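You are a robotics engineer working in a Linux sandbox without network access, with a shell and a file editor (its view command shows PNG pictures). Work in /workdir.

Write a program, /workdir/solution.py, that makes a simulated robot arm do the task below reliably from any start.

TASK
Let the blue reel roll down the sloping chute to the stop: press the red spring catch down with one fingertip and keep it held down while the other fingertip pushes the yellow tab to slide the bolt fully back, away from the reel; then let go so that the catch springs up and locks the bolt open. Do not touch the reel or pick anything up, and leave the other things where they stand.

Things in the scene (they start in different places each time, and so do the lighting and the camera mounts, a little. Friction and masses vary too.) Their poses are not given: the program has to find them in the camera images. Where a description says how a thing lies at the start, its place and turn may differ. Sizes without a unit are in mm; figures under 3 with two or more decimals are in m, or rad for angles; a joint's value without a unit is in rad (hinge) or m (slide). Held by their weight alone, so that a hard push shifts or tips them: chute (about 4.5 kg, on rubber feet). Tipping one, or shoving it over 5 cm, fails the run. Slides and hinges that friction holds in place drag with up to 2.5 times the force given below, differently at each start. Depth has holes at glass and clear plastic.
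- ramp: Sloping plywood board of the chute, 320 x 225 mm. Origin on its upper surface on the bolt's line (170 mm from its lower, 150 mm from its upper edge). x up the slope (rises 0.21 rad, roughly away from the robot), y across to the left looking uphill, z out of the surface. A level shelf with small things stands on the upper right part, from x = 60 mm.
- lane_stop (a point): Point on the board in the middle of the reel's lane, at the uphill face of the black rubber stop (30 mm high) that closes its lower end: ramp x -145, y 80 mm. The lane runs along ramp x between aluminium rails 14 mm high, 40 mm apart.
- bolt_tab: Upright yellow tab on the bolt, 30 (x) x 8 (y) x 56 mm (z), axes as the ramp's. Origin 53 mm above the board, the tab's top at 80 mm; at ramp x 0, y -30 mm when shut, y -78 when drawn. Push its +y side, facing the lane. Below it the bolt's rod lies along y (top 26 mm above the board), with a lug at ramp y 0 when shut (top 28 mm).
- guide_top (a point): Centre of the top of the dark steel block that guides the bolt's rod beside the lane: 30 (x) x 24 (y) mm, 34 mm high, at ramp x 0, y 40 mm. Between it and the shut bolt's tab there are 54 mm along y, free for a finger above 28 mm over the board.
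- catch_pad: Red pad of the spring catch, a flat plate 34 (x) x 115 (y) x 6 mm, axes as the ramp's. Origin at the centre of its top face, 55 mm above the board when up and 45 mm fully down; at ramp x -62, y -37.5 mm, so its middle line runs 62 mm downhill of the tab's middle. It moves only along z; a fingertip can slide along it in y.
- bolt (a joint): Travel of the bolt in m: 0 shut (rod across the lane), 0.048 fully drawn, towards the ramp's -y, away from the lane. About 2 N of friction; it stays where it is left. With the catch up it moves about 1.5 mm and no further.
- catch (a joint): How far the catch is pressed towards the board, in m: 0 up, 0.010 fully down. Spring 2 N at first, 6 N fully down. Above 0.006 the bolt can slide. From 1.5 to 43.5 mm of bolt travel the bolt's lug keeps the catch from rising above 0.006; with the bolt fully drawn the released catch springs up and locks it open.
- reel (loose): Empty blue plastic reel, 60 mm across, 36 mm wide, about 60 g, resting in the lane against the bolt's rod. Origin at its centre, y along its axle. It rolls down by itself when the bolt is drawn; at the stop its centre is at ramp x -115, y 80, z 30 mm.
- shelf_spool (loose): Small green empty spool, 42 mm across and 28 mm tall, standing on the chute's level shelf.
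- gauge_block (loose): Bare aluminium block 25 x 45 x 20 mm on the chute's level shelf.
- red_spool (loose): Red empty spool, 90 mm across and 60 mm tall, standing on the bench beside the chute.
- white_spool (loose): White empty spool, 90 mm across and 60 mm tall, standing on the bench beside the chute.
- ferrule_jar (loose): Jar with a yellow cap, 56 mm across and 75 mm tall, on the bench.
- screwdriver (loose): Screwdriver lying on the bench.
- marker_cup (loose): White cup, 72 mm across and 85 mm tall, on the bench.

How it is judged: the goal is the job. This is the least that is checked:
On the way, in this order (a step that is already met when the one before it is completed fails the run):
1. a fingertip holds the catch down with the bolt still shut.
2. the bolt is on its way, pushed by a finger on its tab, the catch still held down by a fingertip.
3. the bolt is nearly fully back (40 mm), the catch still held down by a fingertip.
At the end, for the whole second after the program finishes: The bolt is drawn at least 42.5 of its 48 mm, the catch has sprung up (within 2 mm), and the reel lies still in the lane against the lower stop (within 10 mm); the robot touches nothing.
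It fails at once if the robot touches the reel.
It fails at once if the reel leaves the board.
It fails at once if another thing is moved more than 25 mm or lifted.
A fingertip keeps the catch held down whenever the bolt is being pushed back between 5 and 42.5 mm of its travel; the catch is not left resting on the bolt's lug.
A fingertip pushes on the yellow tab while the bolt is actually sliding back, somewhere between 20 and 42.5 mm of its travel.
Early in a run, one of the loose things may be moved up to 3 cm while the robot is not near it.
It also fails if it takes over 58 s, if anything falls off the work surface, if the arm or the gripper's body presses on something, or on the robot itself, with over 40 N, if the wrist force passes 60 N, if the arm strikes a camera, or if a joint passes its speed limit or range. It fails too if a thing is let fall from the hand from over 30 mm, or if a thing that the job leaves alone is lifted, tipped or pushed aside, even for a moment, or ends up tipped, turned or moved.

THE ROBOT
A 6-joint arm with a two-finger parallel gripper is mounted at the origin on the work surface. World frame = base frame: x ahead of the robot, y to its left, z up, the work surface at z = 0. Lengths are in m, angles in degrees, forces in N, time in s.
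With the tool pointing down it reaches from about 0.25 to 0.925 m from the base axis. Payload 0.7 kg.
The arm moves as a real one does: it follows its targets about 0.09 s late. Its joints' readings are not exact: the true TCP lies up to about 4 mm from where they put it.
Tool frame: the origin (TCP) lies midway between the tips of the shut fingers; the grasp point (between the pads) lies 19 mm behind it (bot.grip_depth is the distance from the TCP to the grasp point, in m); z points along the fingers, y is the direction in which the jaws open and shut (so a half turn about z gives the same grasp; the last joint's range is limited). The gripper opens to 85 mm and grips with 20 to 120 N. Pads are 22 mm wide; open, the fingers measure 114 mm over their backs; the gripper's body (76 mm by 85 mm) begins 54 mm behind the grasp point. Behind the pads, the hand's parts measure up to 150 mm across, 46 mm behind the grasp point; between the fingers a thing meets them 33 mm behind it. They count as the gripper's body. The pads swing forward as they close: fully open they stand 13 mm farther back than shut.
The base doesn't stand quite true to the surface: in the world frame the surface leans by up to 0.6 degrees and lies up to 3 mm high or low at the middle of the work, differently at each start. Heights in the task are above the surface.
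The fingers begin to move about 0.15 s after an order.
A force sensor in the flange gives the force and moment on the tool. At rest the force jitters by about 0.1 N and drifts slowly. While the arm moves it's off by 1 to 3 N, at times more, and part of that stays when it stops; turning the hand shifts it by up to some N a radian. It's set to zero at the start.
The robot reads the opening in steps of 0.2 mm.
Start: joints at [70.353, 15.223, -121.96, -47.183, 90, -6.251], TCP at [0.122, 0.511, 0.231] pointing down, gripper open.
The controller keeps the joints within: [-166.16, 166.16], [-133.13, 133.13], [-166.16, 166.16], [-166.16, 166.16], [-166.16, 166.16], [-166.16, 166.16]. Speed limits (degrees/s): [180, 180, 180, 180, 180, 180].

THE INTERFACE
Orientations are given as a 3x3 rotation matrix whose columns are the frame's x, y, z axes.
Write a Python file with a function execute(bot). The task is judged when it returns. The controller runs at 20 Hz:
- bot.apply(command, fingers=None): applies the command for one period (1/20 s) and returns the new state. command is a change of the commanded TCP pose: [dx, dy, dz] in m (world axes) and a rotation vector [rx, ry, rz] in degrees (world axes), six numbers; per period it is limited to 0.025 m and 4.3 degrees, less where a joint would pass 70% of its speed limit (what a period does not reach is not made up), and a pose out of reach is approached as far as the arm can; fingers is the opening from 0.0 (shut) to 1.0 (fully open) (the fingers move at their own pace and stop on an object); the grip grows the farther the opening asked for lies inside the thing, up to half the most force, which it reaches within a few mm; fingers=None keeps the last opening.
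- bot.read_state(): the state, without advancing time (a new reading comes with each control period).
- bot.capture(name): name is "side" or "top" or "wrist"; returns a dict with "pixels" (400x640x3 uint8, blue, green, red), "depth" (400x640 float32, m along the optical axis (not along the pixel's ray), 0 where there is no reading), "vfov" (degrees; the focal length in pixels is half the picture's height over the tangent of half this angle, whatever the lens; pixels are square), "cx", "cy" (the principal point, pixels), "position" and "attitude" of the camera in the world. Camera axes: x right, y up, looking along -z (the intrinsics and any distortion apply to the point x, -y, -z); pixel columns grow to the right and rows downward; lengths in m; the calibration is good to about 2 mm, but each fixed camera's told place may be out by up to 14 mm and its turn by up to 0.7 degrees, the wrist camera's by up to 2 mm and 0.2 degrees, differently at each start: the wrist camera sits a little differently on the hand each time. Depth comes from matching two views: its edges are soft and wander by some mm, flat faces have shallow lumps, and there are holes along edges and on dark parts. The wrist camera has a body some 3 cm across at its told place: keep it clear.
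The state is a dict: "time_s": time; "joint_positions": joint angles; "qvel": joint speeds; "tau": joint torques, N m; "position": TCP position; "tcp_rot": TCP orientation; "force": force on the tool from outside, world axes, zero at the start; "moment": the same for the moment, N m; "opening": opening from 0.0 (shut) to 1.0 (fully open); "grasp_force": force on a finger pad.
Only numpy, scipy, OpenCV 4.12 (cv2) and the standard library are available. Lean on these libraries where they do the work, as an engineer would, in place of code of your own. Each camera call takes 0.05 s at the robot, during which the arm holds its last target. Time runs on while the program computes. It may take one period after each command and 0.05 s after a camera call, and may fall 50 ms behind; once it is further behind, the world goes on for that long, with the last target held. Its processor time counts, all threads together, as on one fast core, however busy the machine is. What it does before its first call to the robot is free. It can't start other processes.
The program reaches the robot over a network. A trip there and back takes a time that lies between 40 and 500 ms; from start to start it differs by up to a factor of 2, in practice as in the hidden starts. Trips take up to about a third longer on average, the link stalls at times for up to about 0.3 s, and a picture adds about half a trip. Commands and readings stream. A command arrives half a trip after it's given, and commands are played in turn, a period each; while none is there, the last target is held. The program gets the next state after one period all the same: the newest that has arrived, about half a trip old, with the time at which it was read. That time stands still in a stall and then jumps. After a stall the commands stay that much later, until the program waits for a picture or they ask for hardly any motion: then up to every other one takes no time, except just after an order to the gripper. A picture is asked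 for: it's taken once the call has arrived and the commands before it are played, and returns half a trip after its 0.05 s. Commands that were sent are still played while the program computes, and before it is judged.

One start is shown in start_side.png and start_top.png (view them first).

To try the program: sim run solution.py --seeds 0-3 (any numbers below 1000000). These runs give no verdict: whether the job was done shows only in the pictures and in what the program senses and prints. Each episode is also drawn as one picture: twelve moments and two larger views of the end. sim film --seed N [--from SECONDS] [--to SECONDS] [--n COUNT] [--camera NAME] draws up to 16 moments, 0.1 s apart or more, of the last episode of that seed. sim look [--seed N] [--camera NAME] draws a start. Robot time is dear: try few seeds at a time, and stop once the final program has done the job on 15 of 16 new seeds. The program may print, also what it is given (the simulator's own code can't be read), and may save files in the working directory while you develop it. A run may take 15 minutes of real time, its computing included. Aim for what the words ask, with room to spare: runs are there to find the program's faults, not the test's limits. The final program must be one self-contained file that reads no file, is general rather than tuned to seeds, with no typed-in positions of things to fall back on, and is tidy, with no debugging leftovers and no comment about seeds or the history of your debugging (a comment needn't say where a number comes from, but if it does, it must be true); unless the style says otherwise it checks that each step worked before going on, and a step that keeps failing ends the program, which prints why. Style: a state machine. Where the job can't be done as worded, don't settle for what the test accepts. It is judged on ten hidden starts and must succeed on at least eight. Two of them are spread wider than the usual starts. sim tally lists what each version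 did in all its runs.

View /workdir/start_side.png

View /workdir/start_top.png

```bash
cd /workdir; ls -la; sim --help; sim run --help; sim look --help; sim film --help; nproc; python3 -V
```

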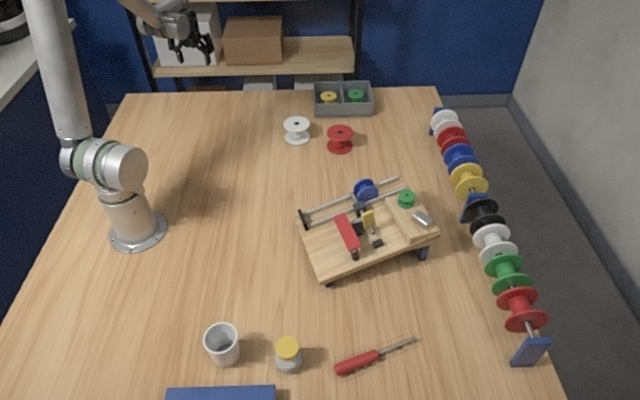

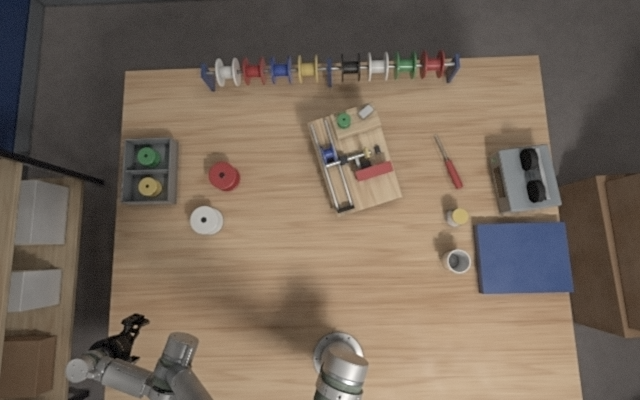

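```text
total 684
drwxr-xr-x  3 agent agent   4096 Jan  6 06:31 .
drwxr-xr-x 23 root  root    4096 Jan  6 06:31 ..
drwxr-xr-x  2 agent agent   4096 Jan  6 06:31 pics
-rw-r--r--  1 agent agent 354711 Jan  1  1970 start_side.png
-rw-r--r--  1 agent agent 327772 Jan  1  1970 start_top.png
usage: sim [-h] {run,look,film,tally} ...

positional arguments:
  {run,look,film,tally}

options:
  -h, --help            show this help message and exit
usage: sim run [-h] [--seeds SEEDS] [--film] program

positional arguments:
  program

options:
  -h, --help     show this help message and exit
  --seeds SEEDS
  --film
usage: sim look [-h] [--seed SEED] [--camera CAMERA]

options:
  -h, --help       show this help message and exit
  --seed SEED
  --camera CAMERA
usage: sim film [-h] [--seed SEED] [--from START] [--to STOP] [--n N]
                [--camera CAMERA]

options:
  -h, --help       show this help message and exit
  --seed SEED
  --from START
  --to STOP
  --n N
  --camera CAMERA
4
Python 3.13.15
```

```bash
cd /workdir; mkdir -p data; cat > probe.py <<'E'
import numpy as np, pickle, time
def execute(bot):
    s=bot.read_state(); print(s, bot.grip_depth)
    d={n:bot.capture(n) for n in ("top","side","wrist")}
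    for n in d: print(n,{k:v for k,v in d[n].items() if k not in("pixels","depth")})
    d['s']=s
    print(bot.read_state()['time_s'])
    pickle.dump(d,open('data/p_%d.pkl'%(time.time()*1000%1e9),'wb'))
E
sim run probe.py --seeds 0-1; ls data pics
```

```text
seed 0: ran (2.43 s)
  peaks (forces smoothed over 0.04 s; joint_speed as a share of its limit): {'wrist_N': 0.01, 'joint_speed': 0.0}
  printed:
    {'time_s': 0.0, 'joint_positions': array([  70.35344055,   15.25276061, -121.98640564,  -47.16226002,
             90.00028621,   -6.25119592]), 'qvel': array([ 0.08708601, -0.04109162, -0.16703291, -0.10910161, -0.14973981,
           -0.00496644]), 'tau': array([-9.36078856e-04, -2.17323650e+01,  9.16197866e+00, -2.53052654e+00,
           -6.42929777e-03,  8.40726711e-03]), 'position': array([0.12152306, 0.51041327, 0.23078949]), 'tcp_rot': array([[ 2.31668883e-01,  9.72794593e-01, -4.55997420e-04],
           [ 9.72793786e-01, -2.31669283e-01, -1.26244652e-03],
           [-1.33374174e-03, -1.51121881e-04, -9.99999099e-01]]), 'force': array([0., 0., 0.]), 'moment': array([-4.96448958e-05, -6.98519544e-04,  4.22541737e-04]), 'grasp_force': 0.0, 'opening': 1.0003747072599531} 0.0187
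    top {'vfov': 57.49079307586187, 'cx': 325.0932886798297, 'cy': 192.80680718974085, 'position': array([ 0.32959643, -0.0046262 ,  1.23377392]), 'attitude': array([[-0.01298712,  0.98445793, -0.1751397 ],
           [-0.99990591, -0.01356   , -0.00207464],
           [-0.00441729,  0.17509628,  0.98454141]])}
    side {'vfov': 49.82694342030825, 'cx': 318.0732366375694, 'cy': 200.12354515926322, 'position': array([ 0.49393628, -0.81518408,  0.89453209]), 'attitude': array([[ 9.99358102e-01,  2.50812382e-02, -2.55795728e-02],
           [-3.58234966e-02,  6.94763634e-01, -7.18345440e-01],
           [-2.45236145e-04,  7.18800685e-01,  6.95216164e-01]])}
    wrist {'vfov': 70.0720525425233, 'cx': 320.51865519940844, 'cy': 197.6558217596527, 'position': array([0.15417423, 0.57950406, 0.37333981]), 'attitude': array([[ 9.72899980e-01,  2.20811613e-01,  6.86138469e-02],
           [-2.31226268e-01,  9.28817016e-01,  2.89539916e-01],
           [ 2.04067418e-04, -2.97558703e-01,  9.54703502e-01]])}
    1.025
seed 1: ran (2.55 s)
  peaks (forces smoothed over 0.04 s; joint_speed as a share of its limit): {'wrist_N': 0.02, 'joint_speed': 0.0}
  printed:
    {'time_s': 0.0, 'joint_positions': array([  70.3537669 ,   15.25266781, -121.9867298 ,  -47.16225439,
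             90.00043122,   -6.25092776]), 'qvel': array([-0.02164054,  0.02931797, -0.1448915 ,  0.01671213,  0.19196624,
            0.14445801]), 'tau': array([-1.23924137e-01, -1.67129252e+01,  9.24014106e+00, -2.53539557e+00,
            1.17038260e-02,  1.95191376e-02]), 'position': array([0.12151875, 0.51041167, 0.23078806]), 'tcp_rot': array([[ 2.31667894e-01,  9.72794827e-01, -4.59764315e-04],
           [ 9.72794016e-01, -2.31668299e-01, -1.26549341e-03],
           [-1.33757826e-03, -1.54081783e-04, -9.99999094e-01]]), 'force': array([0., 0., 0.]), 'moment': array([0.00809624, 0.00539718, 0.00305075]), 'grasp_force': 0.0, 'opening': 1.0003747072599531} 0.0187
    top {'vfov': 57.49079307586187, 'cx': 325.0932886798297, 'cy': 192.80680718974085, 'position': array([0.31230871, 0.01651674, 1.24745726]), 'attitude': array([[-0.01965012,  0.9841654 , -0.17615997],
           [-0.99976643, -0.02092747, -0.00539601],
           [-0.00899715,  0.1760128 ,  0.98434676]])}
    side {'vfov': 49.82694342030825, 'cx': 318.0732366375694, 'cy': 200.12354515926322, 'position': array([ 0.50112661, -0.79619505,  0.91229741]), 'attitude': array([[ 0.99747114,  0.0674122 , -0.02251476],
           [-0.06374929,  0.70855782, -0.70276728],
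           [-0.03142208,  0.70242538,  0.71106346]])}
    wrist {'vfov': 70.0720525425233, 'cx': 320.51865519940844, 'cy': 197.6558217596527, 'position': array([0.15417117, 0.57950347, 0.37334149]), 'attitude': array([[ 9.72900977e-01,  2.20806771e-01,  6.86152981e-02],
           [-2.31222076e-01,  9.28817669e-01,  2.89541170e-01],
           [ 2.01549497e-04, -2.97560259e-01,  9.54703018e-01]])}
    1.125
2 run
data:
p_217109154.pkl
p_217109252.pkl

pics:
```

```bash
cd /workdir; for s in 2 3 4 5 6 7; do sim look --seed $s --camera top; done; ls pics; python3 -c "
import pickle,cv2,glob,numpy as np
o=[]
for f in sorted(glob.glob('data/p_*')):
    d=pickle.load(open(f,'rb'))
    t=d['top'];p=cv2.resize(t['pixels'][80:240,260:440],None,fx=4,fy=4,interpolation=cv2.INTER_CUBIC)
    z=t['depth'][80:240,260:440]; z=cv2.applyColorMap(np.clip((z-1.1)/.25*255,0,255).astype('u1'),cv2.COLORMAP_TURBO)
    o.append(np.hstack([p,cv2.resize(z,None,fx=4,fy=4,interpolation=0)]))
cv2.imwrite('a.png',np.vstack(o))
"
```

View /workdir/a.png

```text
picture: /workdir/pics/look_1.png
picture: /workdir/pics/look_2.png
picture: /workdir/pics/look_3.png
picture: /workdir/pics/look_4.png
picture: /workdir/pics/look_5.png
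picture: /workdir/pics/look_6.png
look_1.png
look_2.png
look_3.png
look_4.png
look_5.png
look_6.png
```

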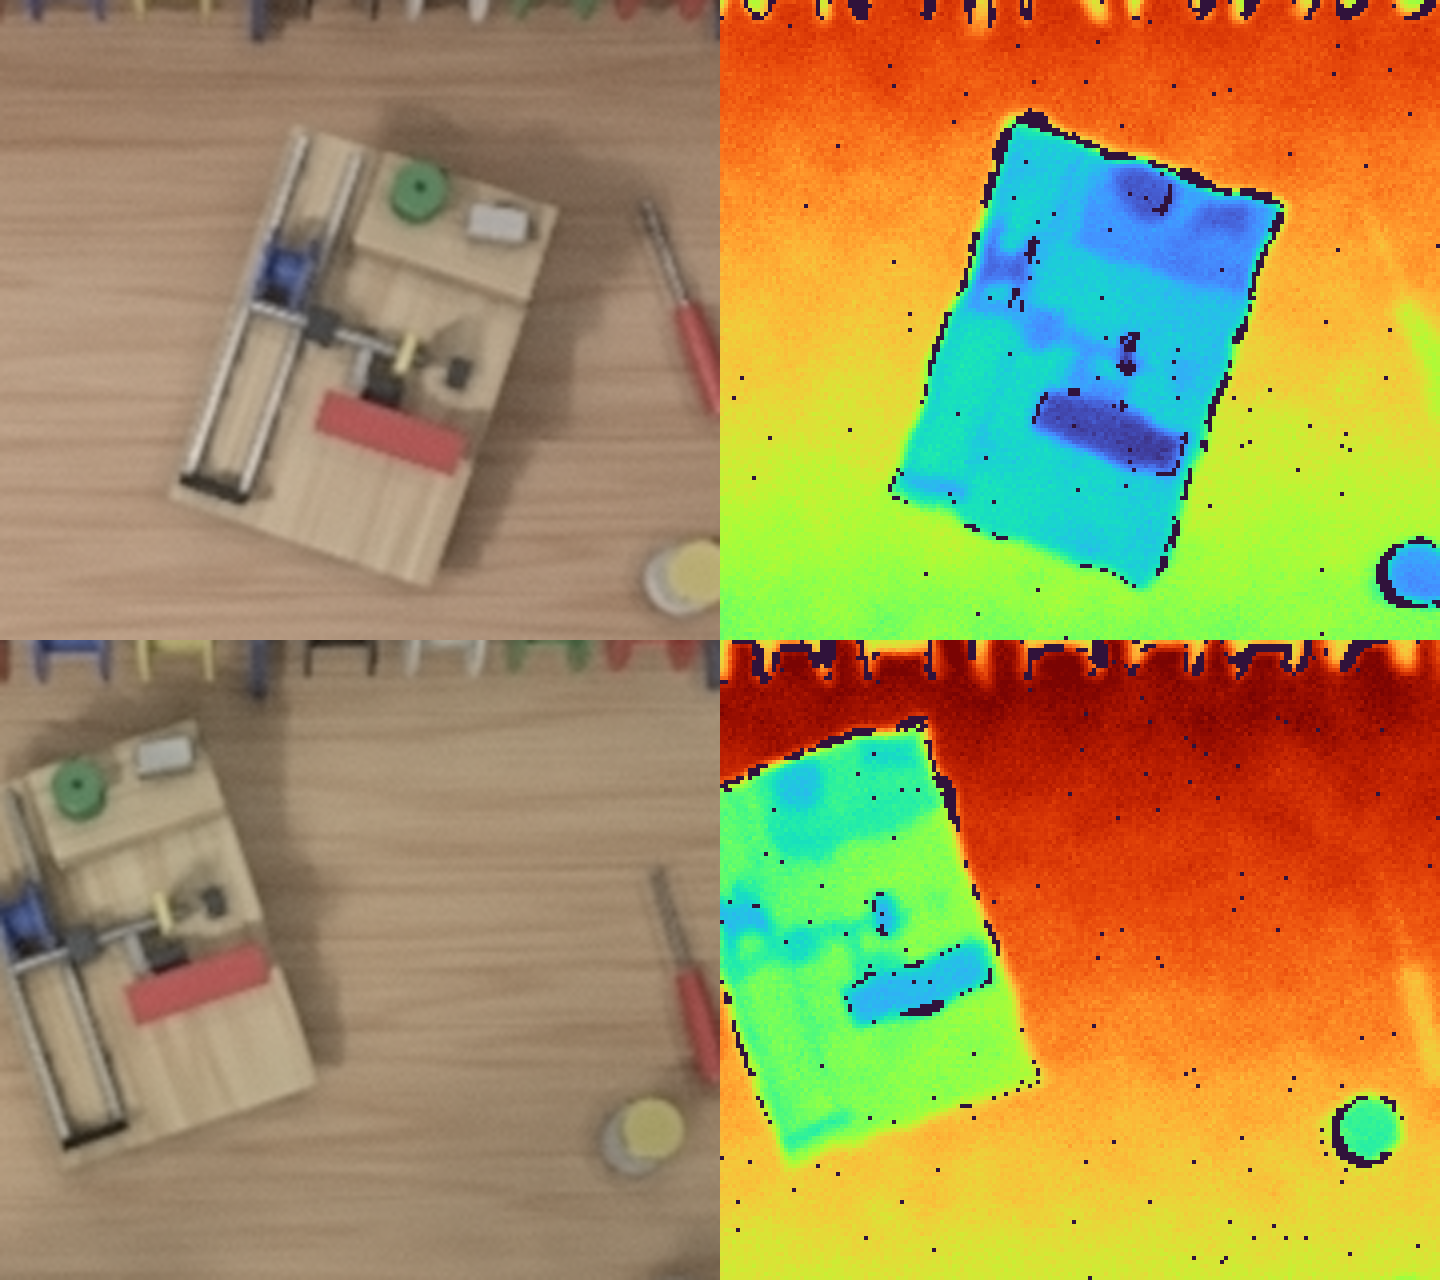

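```bash
cd /workdir; python3 -c "
import cv2,numpy as np
I=[cv2.imread('pics/look_%d.png'%i) for i in range(1,7)]
print(I[0].shape)
cv2.imwrite('a.png',np.vstack([np.hstack(I[i:i+2]) for i in (0,2,4)]))"
```

View /workdir/a.png

```text
(400, 640, 3)
```

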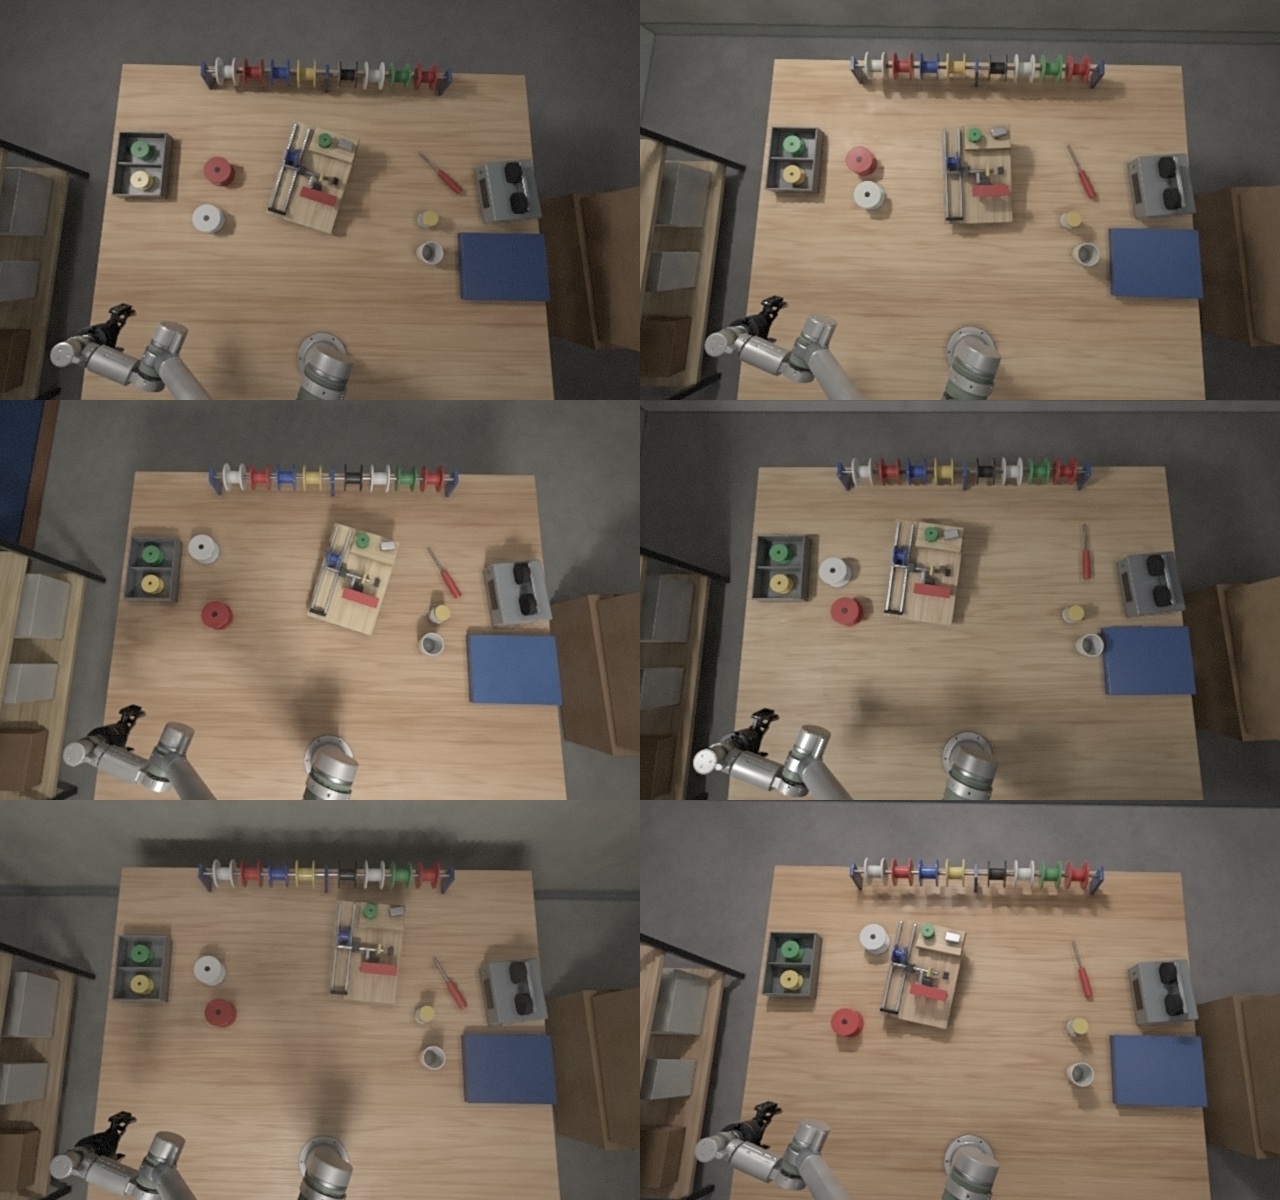

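```bash
cd /workdir; cat > probe.py <<'E'
import numpy as np, pickle, time, cv2
from scipy.spatial.transform import Rotation as Rot
def rays(s):
    h,w=s['depth'].shape; f=h/2/np.tan(np.radians(s['vfov']/2))
    u,v=np.meshgrid(np.arange(w),np.arange(h))
    return np.dstack([(u-s['cx'])/f,-(v-s['cy'])/f,-np.ones((h,w))])@s['attitude'].T
def coarse(s):
    P=s['position']+rays(s)*s['depth'][...,None]
    hsv=cv2.cvtColor(s['pixels'],cv2.COLOR_BGR2HSV)
    m=((hsv[...,0]<7)|(hsv[...,0]>170))&(hsv[...,1]>100)&(s['depth']>0)
    n,l=cv2.connectedComponents(m.astype('u1'))
    best=None
    for i in range(1,n):
        p=P[l==i]
        if len(p)<100: continue
        c,sz,a=cv2.minAreaRect(p[:,:2].astype('f4')); z=np.median(p[:,2])
        e=abs(max(sz)-.115)+abs(min(sz)-.034)
        print(len(p),np.round(c,3),np.round(sz,3),z)
        if z>.06 and (best is None or e<best[0]):
            y=np.linalg.svd(p[:,:2]-p[:,:2].mean(0),full_matrices=False)[2][0]; y*=np.sign(y[1])
            best=e,np.r_[c,z],np.arctan2(-y[0],y[1])
    R=Rot.from_euler('ZY',[best[2],-.21]).as_matrix()
    return best[1]-R@[-.062,-.0375,.055],R
def execute(bot):
    s=bot.read_state(); d={'top':bot.capture('top')}
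    o,R=coarse(d['top']); d['o'],d['R']=o,R; print(o,R)
    cur=[s['position'].copy(),Rot.from_matrix(s['tcp_rot'])]
    def move(p,Q,T,f=None):
        dp=p-cur[0]; dr=(Rot.from_matrix(Q)*cur[1].inv()).as_rotvec(degrees=True)
        n=int(T*20); t=np.linspace(0,1,n+1); w=np.diff(t**3*(10-15*t+6*t*t))
        for k in w: bot.apply(np.r_[dp*k,dr*k],f)
        for k in range(16): s=bot.apply(np.zeros(6))
        cur[:]=p,Rot.from_matrix(Q); print(s['time_s'],s['position']-p,s['force'],s['opening'],s['joint_positions'].round(1))
    Q=R@np.array([[0,1,0],[1,0,0],[0,0,-1.]])
    move(o+R@[-.031,-.02,.17],Q,3.5); d['w1']=bot.capture('wrist'); d['s1']=bot.read_state()
    move(o+R@[-.031,-.02,.12],Q,1); d['w2']=bot.capture('wrist'); d['s2']=bot.read_state()
    move(o+R@[-.031,0,.095],Q,1,.62); d['w3']=bot.capture('wrist'); d['s3']=bot.read_state(); d['side']=bot.capture('side')
    pickle.dump(d,open('data/q_%.3f.pkl'%o[1],'wb'))
E
sim run probe.py --seeds 0-1; python3 -c "
import pickle,cv2,glob,numpy as np
for i,f in enumerate(sorted(glob.glob('data/q_*'))):
    d=pickle.load(open(f,'rb'));o=[]
    for k in ('w1','w2','w3'):
        t=d[k];z=t['depth']; z=cv2.applyColorMap(np.clip((z-.1)/.3*255,0,255).astype('u1'),cv2.COLORMAP_TURBO)
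        o.append(np.hstack([t['pixels'],z]))
    cv2.imwrite('a%d.png'%i,np.vstack(o))
"
```

View /workdir/a0.png

```text
seed 0: ran (11.1 s)
  peaks (forces smoothed over 0.04 s; joint_speed as a share of its limit): {'wrist_N': 0.53, 'joint_speed': 0.31}
  printed:
    306 [ 0.948 -0.349] [0.072 0.071] 0.10704261106657675
    222 [0.948 0.248] [0.056 0.069] 0.11408466414082585
    230 [ 0.62  -0.382] [0.097 0.027] 0.025957303574089652
    416 [ 0.545 -0.105] [0.118 0.043] 0.1329078482437125
    745 [0.421 0.405] [0.104 0.092] 0.06975642318606123
    [ 0.62487466 -0.09161793  0.09204066] [[ 9.28452107e-01  3.14348886e-01 -1.97892552e-01]
     [-3.07442929e-01  9.49307525e-01  6.55291374e-02]
     [ 2.08459900e-01  6.93889390e-18  9.78030915e-01]]
    4.5667 [0.00011973 0.00043448 0.00062774] [ 0.00187359  0.75327684 -0.36429563] 1.0003747072599531 [ -14.7   17.1 -123.8  -62.9   89.3  -86.5]
    6.75 [0.00017792 0.00014336 0.00037934] [0.98868835 0.37910946 0.1327525 ] 1.0003747072599531 [ -14.8   24.  -125.4  -71.4   89.3  -86.5]
    8.9333 [6.50914704e-05 3.55531918e-04 3.82439603e-04] [-0.11891076 -0.10072666 -0.2895408 ] 0.6190163934426228 [ -12.7   27.9 -125.1  -75.1   88.9  -84.5]
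seed 1: ran (11.31 s)
  peaks (forces smoothed over 0.04 s; joint_speed as a share of its limit): {'wrist_N': 0.45, 'joint_speed': 0.32}
  printed:
    294 [ 0.93  -0.328] [0.083 0.081] 0.0877832488795347
    190 [1.026 0.302] [0.269 0.072] 0.09472029368030865
    372 [0.611 0.074] [0.047 0.115] 0.11592682852464664
    197 [ 0.585 -0.365] [0.096 0.029] 0.007003338080515231
    660 [0.455 0.345] [0.099 0.086] 0.053740524511921905
    [0.66824996 0.13117129 0.07505964] [[ 0.93202685 -0.30308804 -0.19865448]
     [ 0.29642947  0.95296256 -0.0631817 ]
     [ 0.2084599   0.          0.97803091]]
    4.6 [7.41098110e-05 4.28836526e-04 5.21929382e-04] [4.34238103e-01 2.74494468e+00 1.13151895e-04] 1.0003747072599531 [   2.2   23.9 -116.1  -61.6   93.3 -105.2]
    6.825 [0.00021377 0.000327   0.00039386] [0.70682858 2.34818264 1.30903993] 1.0003747072599531 [   2.4   30.2 -117.   -68.8   93.2 -104.9]
    9.05 [9.27937970e-05 3.49326080e-04 4.23503937e-04] [0.634126   2.0697129  1.20254889] 0.6190163934426228 [   4.5   33.4 -117.6  -72.7   92.8 -102.9]
seed 0 drawn, picture: /workdir/pics/film_4_0.png
seed 1 drawn, picture: /workdir/pics/film_4_1.png
2 run
```

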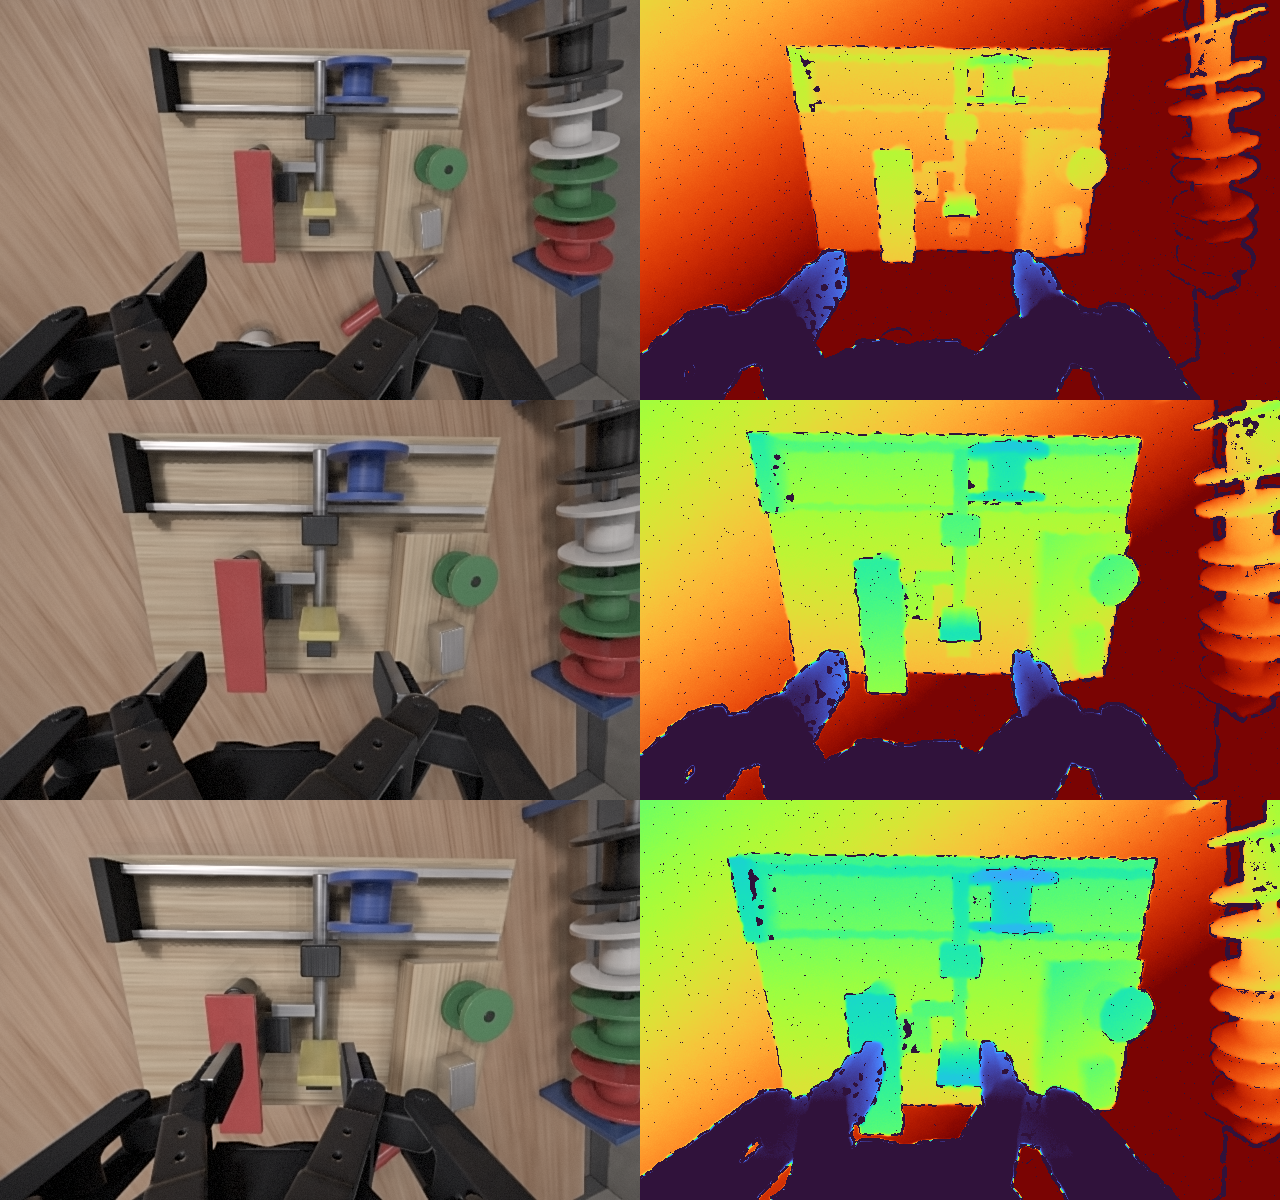

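```bash
cd /workdir; cat > off.py <<'E'
import pickle,glob,cv2,numpy as np
from probe import rays
np.set_printoptions(precision=1,suppress=True,linewidth=150)
out=[]
for f in sorted(glob.glob('data/q_*')):
    d=pickle.load(open(f,'rb'))
    for k in ('w1','w2','w3'):
        s=d[k];o,R=d['o'],d['R']; D=rays(s); P=s['position']+D*s['depth'][...,None]; ok=s['depth']>0
        hsv=cv2.cvtColor(s['pixels'],cv2.COLOR_BGR2HSV)
        L=(P-o)@R
        b=ok&(abs(L[...,2])<.025)&(abs(L[...,0]+.05)<.1)&(abs(L[...,1])<.1)
        p=P[b]; h=L[b][:,2]; inl=abs(h-np.median(h))<.005
        for it in range(5):
            c=p[inl].mean(0); n=np.linalg.eigh(np.cov(p[inl].T))[1][:,0]; n*=np.sign(n[2]); r=(p-c)@n; inl=abs(r)<.002
        H=(P-c)@n
        m=((hsv[...,0]<7)|(hsv[...,0]>170))&(hsv[...,1]>100)
        N,l,st,_=cv2.connectedComponentsWithStats(m.astype('u1'))
        i=np.bincount(l[m&ok&(abs(H-.055)<.005)&(abs(L[...,0]+.06)<.06)]).argmax(); pad=l==i
        er=(cv2.erode(pad.astype('u1'),np.ones((7,7)))>0)&ok
        hp=np.median(H[er])
        t=(.055-(s['position']-c)@n)/(D[pad]@n); Q=s['position']+D[pad]*t[:,None]
        y=np.cross(n,R[:,0]);y/=np.linalg.norm(y);x=np.cross(y,n);B=np.c_[x,y,n]
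        q=(Q-c)@B; cc,sz,a=cv2.minAreaRect(q[:,:2].astype('f4'))
        a=(a+45)%90-45
        from scipy.spatial.transform import Rotation as Rot
        R2=B@Rot.from_euler('z',a,degrees=True).as_matrix()
        o2=c+B@[*cc,0]-R2@[-.062,-.0375,0]
        print(k,'o',o2*1e3,'ypr',Rot.from_matrix(R2).as_euler('ZYX',degrees=True).round(2).tolist(),'padh %.1f'%(hp*1e3),np.array(sz)*1e3,'rms %.2f'%(r[inl].std()*1e3))
        L=(P-o2)@R2
        ym=ok&(abs(L[...,0])<.025)&(abs(L[...,1]+.03)<.03)&(L[...,2]>.04)&(hsv[...,0]>20)&(hsv[...,0]<35)&(hsv[...,1]>80)
        print('   tab',np.percentile(L[ym],[2,50,98],axis=0).T.ravel()*1e3,'hsv',np.percentile(hsv[ym],[5,50,95],axis=0).T.ravel(),'pad hsv',np.median(hsv[er],0),'board',np.median(hsv[b],0))
        g=ok&(abs(L[...,0])<.025)&(abs(L[...,1]-.04)<.018)&(L[...,2]>.031)&(L[...,2]<.04)
        print('   guide',np.percentile(L[g],[2,50,98],axis=0).T.ravel()*1e3)
        S=d['s'+k[1]]; T=(P-S['position'])@S['tcp_rot']
        for sg in(1,-1):
            fm=ok&(T[...,2]<.01)&(T[...,2]>-.025)&(abs(T[...,0])<.02)&(T[...,1]*sg>0)&(abs(T[...,1])<.07)
            print('   finger',np.percentile(T[fm],[1,50,99],axis=0).T.ravel()*1e3)
    out.append(cv2.resize(d['w3']['pixels'][130:400,130:480],None,fx=2.5,fy=2.5,interpolation=cv2.INTER_CUBIC))
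cv2.imwrite('a.png',np.hstack(out))
E
python3 off.py
```

View /workdir/a.png

View /workdir/pics/film_4_0.png

```text
w1 o [611.3 -88.2  87.8] ypr [-19.25, -11.68, 0.3] padh 54.8 [113.5  35.8] rms 0.76
   tab [-14.4  -0.9  12.4 -35.2 -26.3 -24.5  41.7  72.8  80.3] hsv [ 22.   23.   24.   82.   90.  101.  147.2 157.  191. ] pad hsv [  0. 134. 163.] board [ 16.  58. 157.]
   guide [-13.3  -1.   11.8  29.5  40.6  50.9  31.3  33.6  35.2]
   finger [-17.3   1.6   9.7  42.2  44.1  67.2 -24.9 -20.4   3.3]
   finger [-17.4   0.9   9.7 -66.4 -43.3 -42.1 -24.9 -20.4   5.1]
w2 o [611.4 -87.8  87.9] ypr [-19.13, -11.68, 0.3] padh 54.8 [114.2  35.5] rms 0.73
   tab [-14.9  -1.6  12.2 -33.5 -26.7 -25.2  41.4  69.1  80.5] hsv [ 22.  24.  25.  83.  93. 102. 147. 155. 189.] pad hsv [  0. 135. 162.] board [ 16.  58. 155.]
   guide [-14.3  -1.5  11.9  28.8  40.   50.6  31.5  33.7  35.2]
   finger [-17.7   1.4   9.2  42.2  44.6  67.5 -24.9 -20.4   6.1]
   finger [-17.6  -0.4   9.8 -65.5 -43.2 -41.6 -24.9 -20.9   5.9]
w3 o [611.8 -87.2  88. ] ypr [-19.27, -11.68, 0.32] padh 54.9 [115.6  35.3] rms 0.70
   tab [-15.3  -2.3  11.1 -34.3 -27.3 -26.   41.2  67.   80.3] hsv [ 23.   23.   24.   86.   96.  105.  143.7 158.  182. ] pad hsv [  0. 136. 167.] board [ 16.  58. 162.]
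   guide [-15.1  -2.   11.3  28.5  39.4  49.7  31.5  33.6  35.1]
   finger [-18.9   5.2   9.6  26.   30.   61.9 -24.7 -16.8   7.9]
   finger [-18.6   4.    9.8 -53.8 -27.2 -25.6 -24.7 -17.3   5.3]
w1 o [665.6 114.7  83.3] ypr [18.46, -11.48, 0.13] padh 54.9 [ 35.1 116.2] rms 0.76
   tab [-14.2  -1.6  10.9 -32.3 -27.5 -26.4  41.2  67.2  80.3] hsv [ 24.  25.  25.  84.  90.  96. 154. 160. 192.] pad hsv [  0. 130. 172.] board [ 17.  62. 161.]
   guide [-15.   -1.9  11.2  28.4  39.   49.5  31.5  33.5  35.2]
   finger [-18.5   2.8   9.3  39.8  42.4  63.5 -24.9 -20.9   8. ]
   finger [-17.    0.6   9.7 -66.7 -45.4 -44.3 -24.9 -20.4  -4.2]
w2 o [665.7 114.7  83.4] ypr [18.43, -11.46, 0.11] padh 54.9 [ 35.3 116.1] rms 0.73
   tab [-14.6  -1.4  12.  -33.1 -27.5 -26.3  41.2  67.3  80.2] hsv [ 24.  25.  25.  84.  92.  97. 161. 166. 197.] pad hsv [  0. 133. 177.] board [ 17.  62. 166.]
   guide [-14.4  -1.3  11.   28.3  39.5  49.9  31.4  33.8  35.2]
   finger [-18.6   3.6   9.7  40.   42.6  64.8 -24.9 -20.7   2.8]
   finger [-17.7  -0.3   9.7 -68.6 -45.4 -44.3 -24.8 -19.8   4. ]
w3 o [662.8 121.7  83.4] ypr [17.4, -11.45, 0.29] padh 54.9 [100.8  37. ] rms 0.70
   tab [-13.8  -7.5   0.6 -40.4 -35.1 -32.8  41.3  63.6  80.2] hsv [ 24.   25.   25.   85.   95.  100.  140.  155.  164.4] pad hsv [  0. 136. 176.] board [ 17.  62. 169.]
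   guide [-13.8   0.2  14.1  22.7  33.7  57.4  31.5  33.7  37.5]
   finger [-18.2   5.4   9.5  24.5  29.1  62.9 -24.9 -17.9   9.1]
   finger [-18.1   3.5   9.9 -56.6 -29.2 -27.9 -24.8 -16.5   6.8]
```

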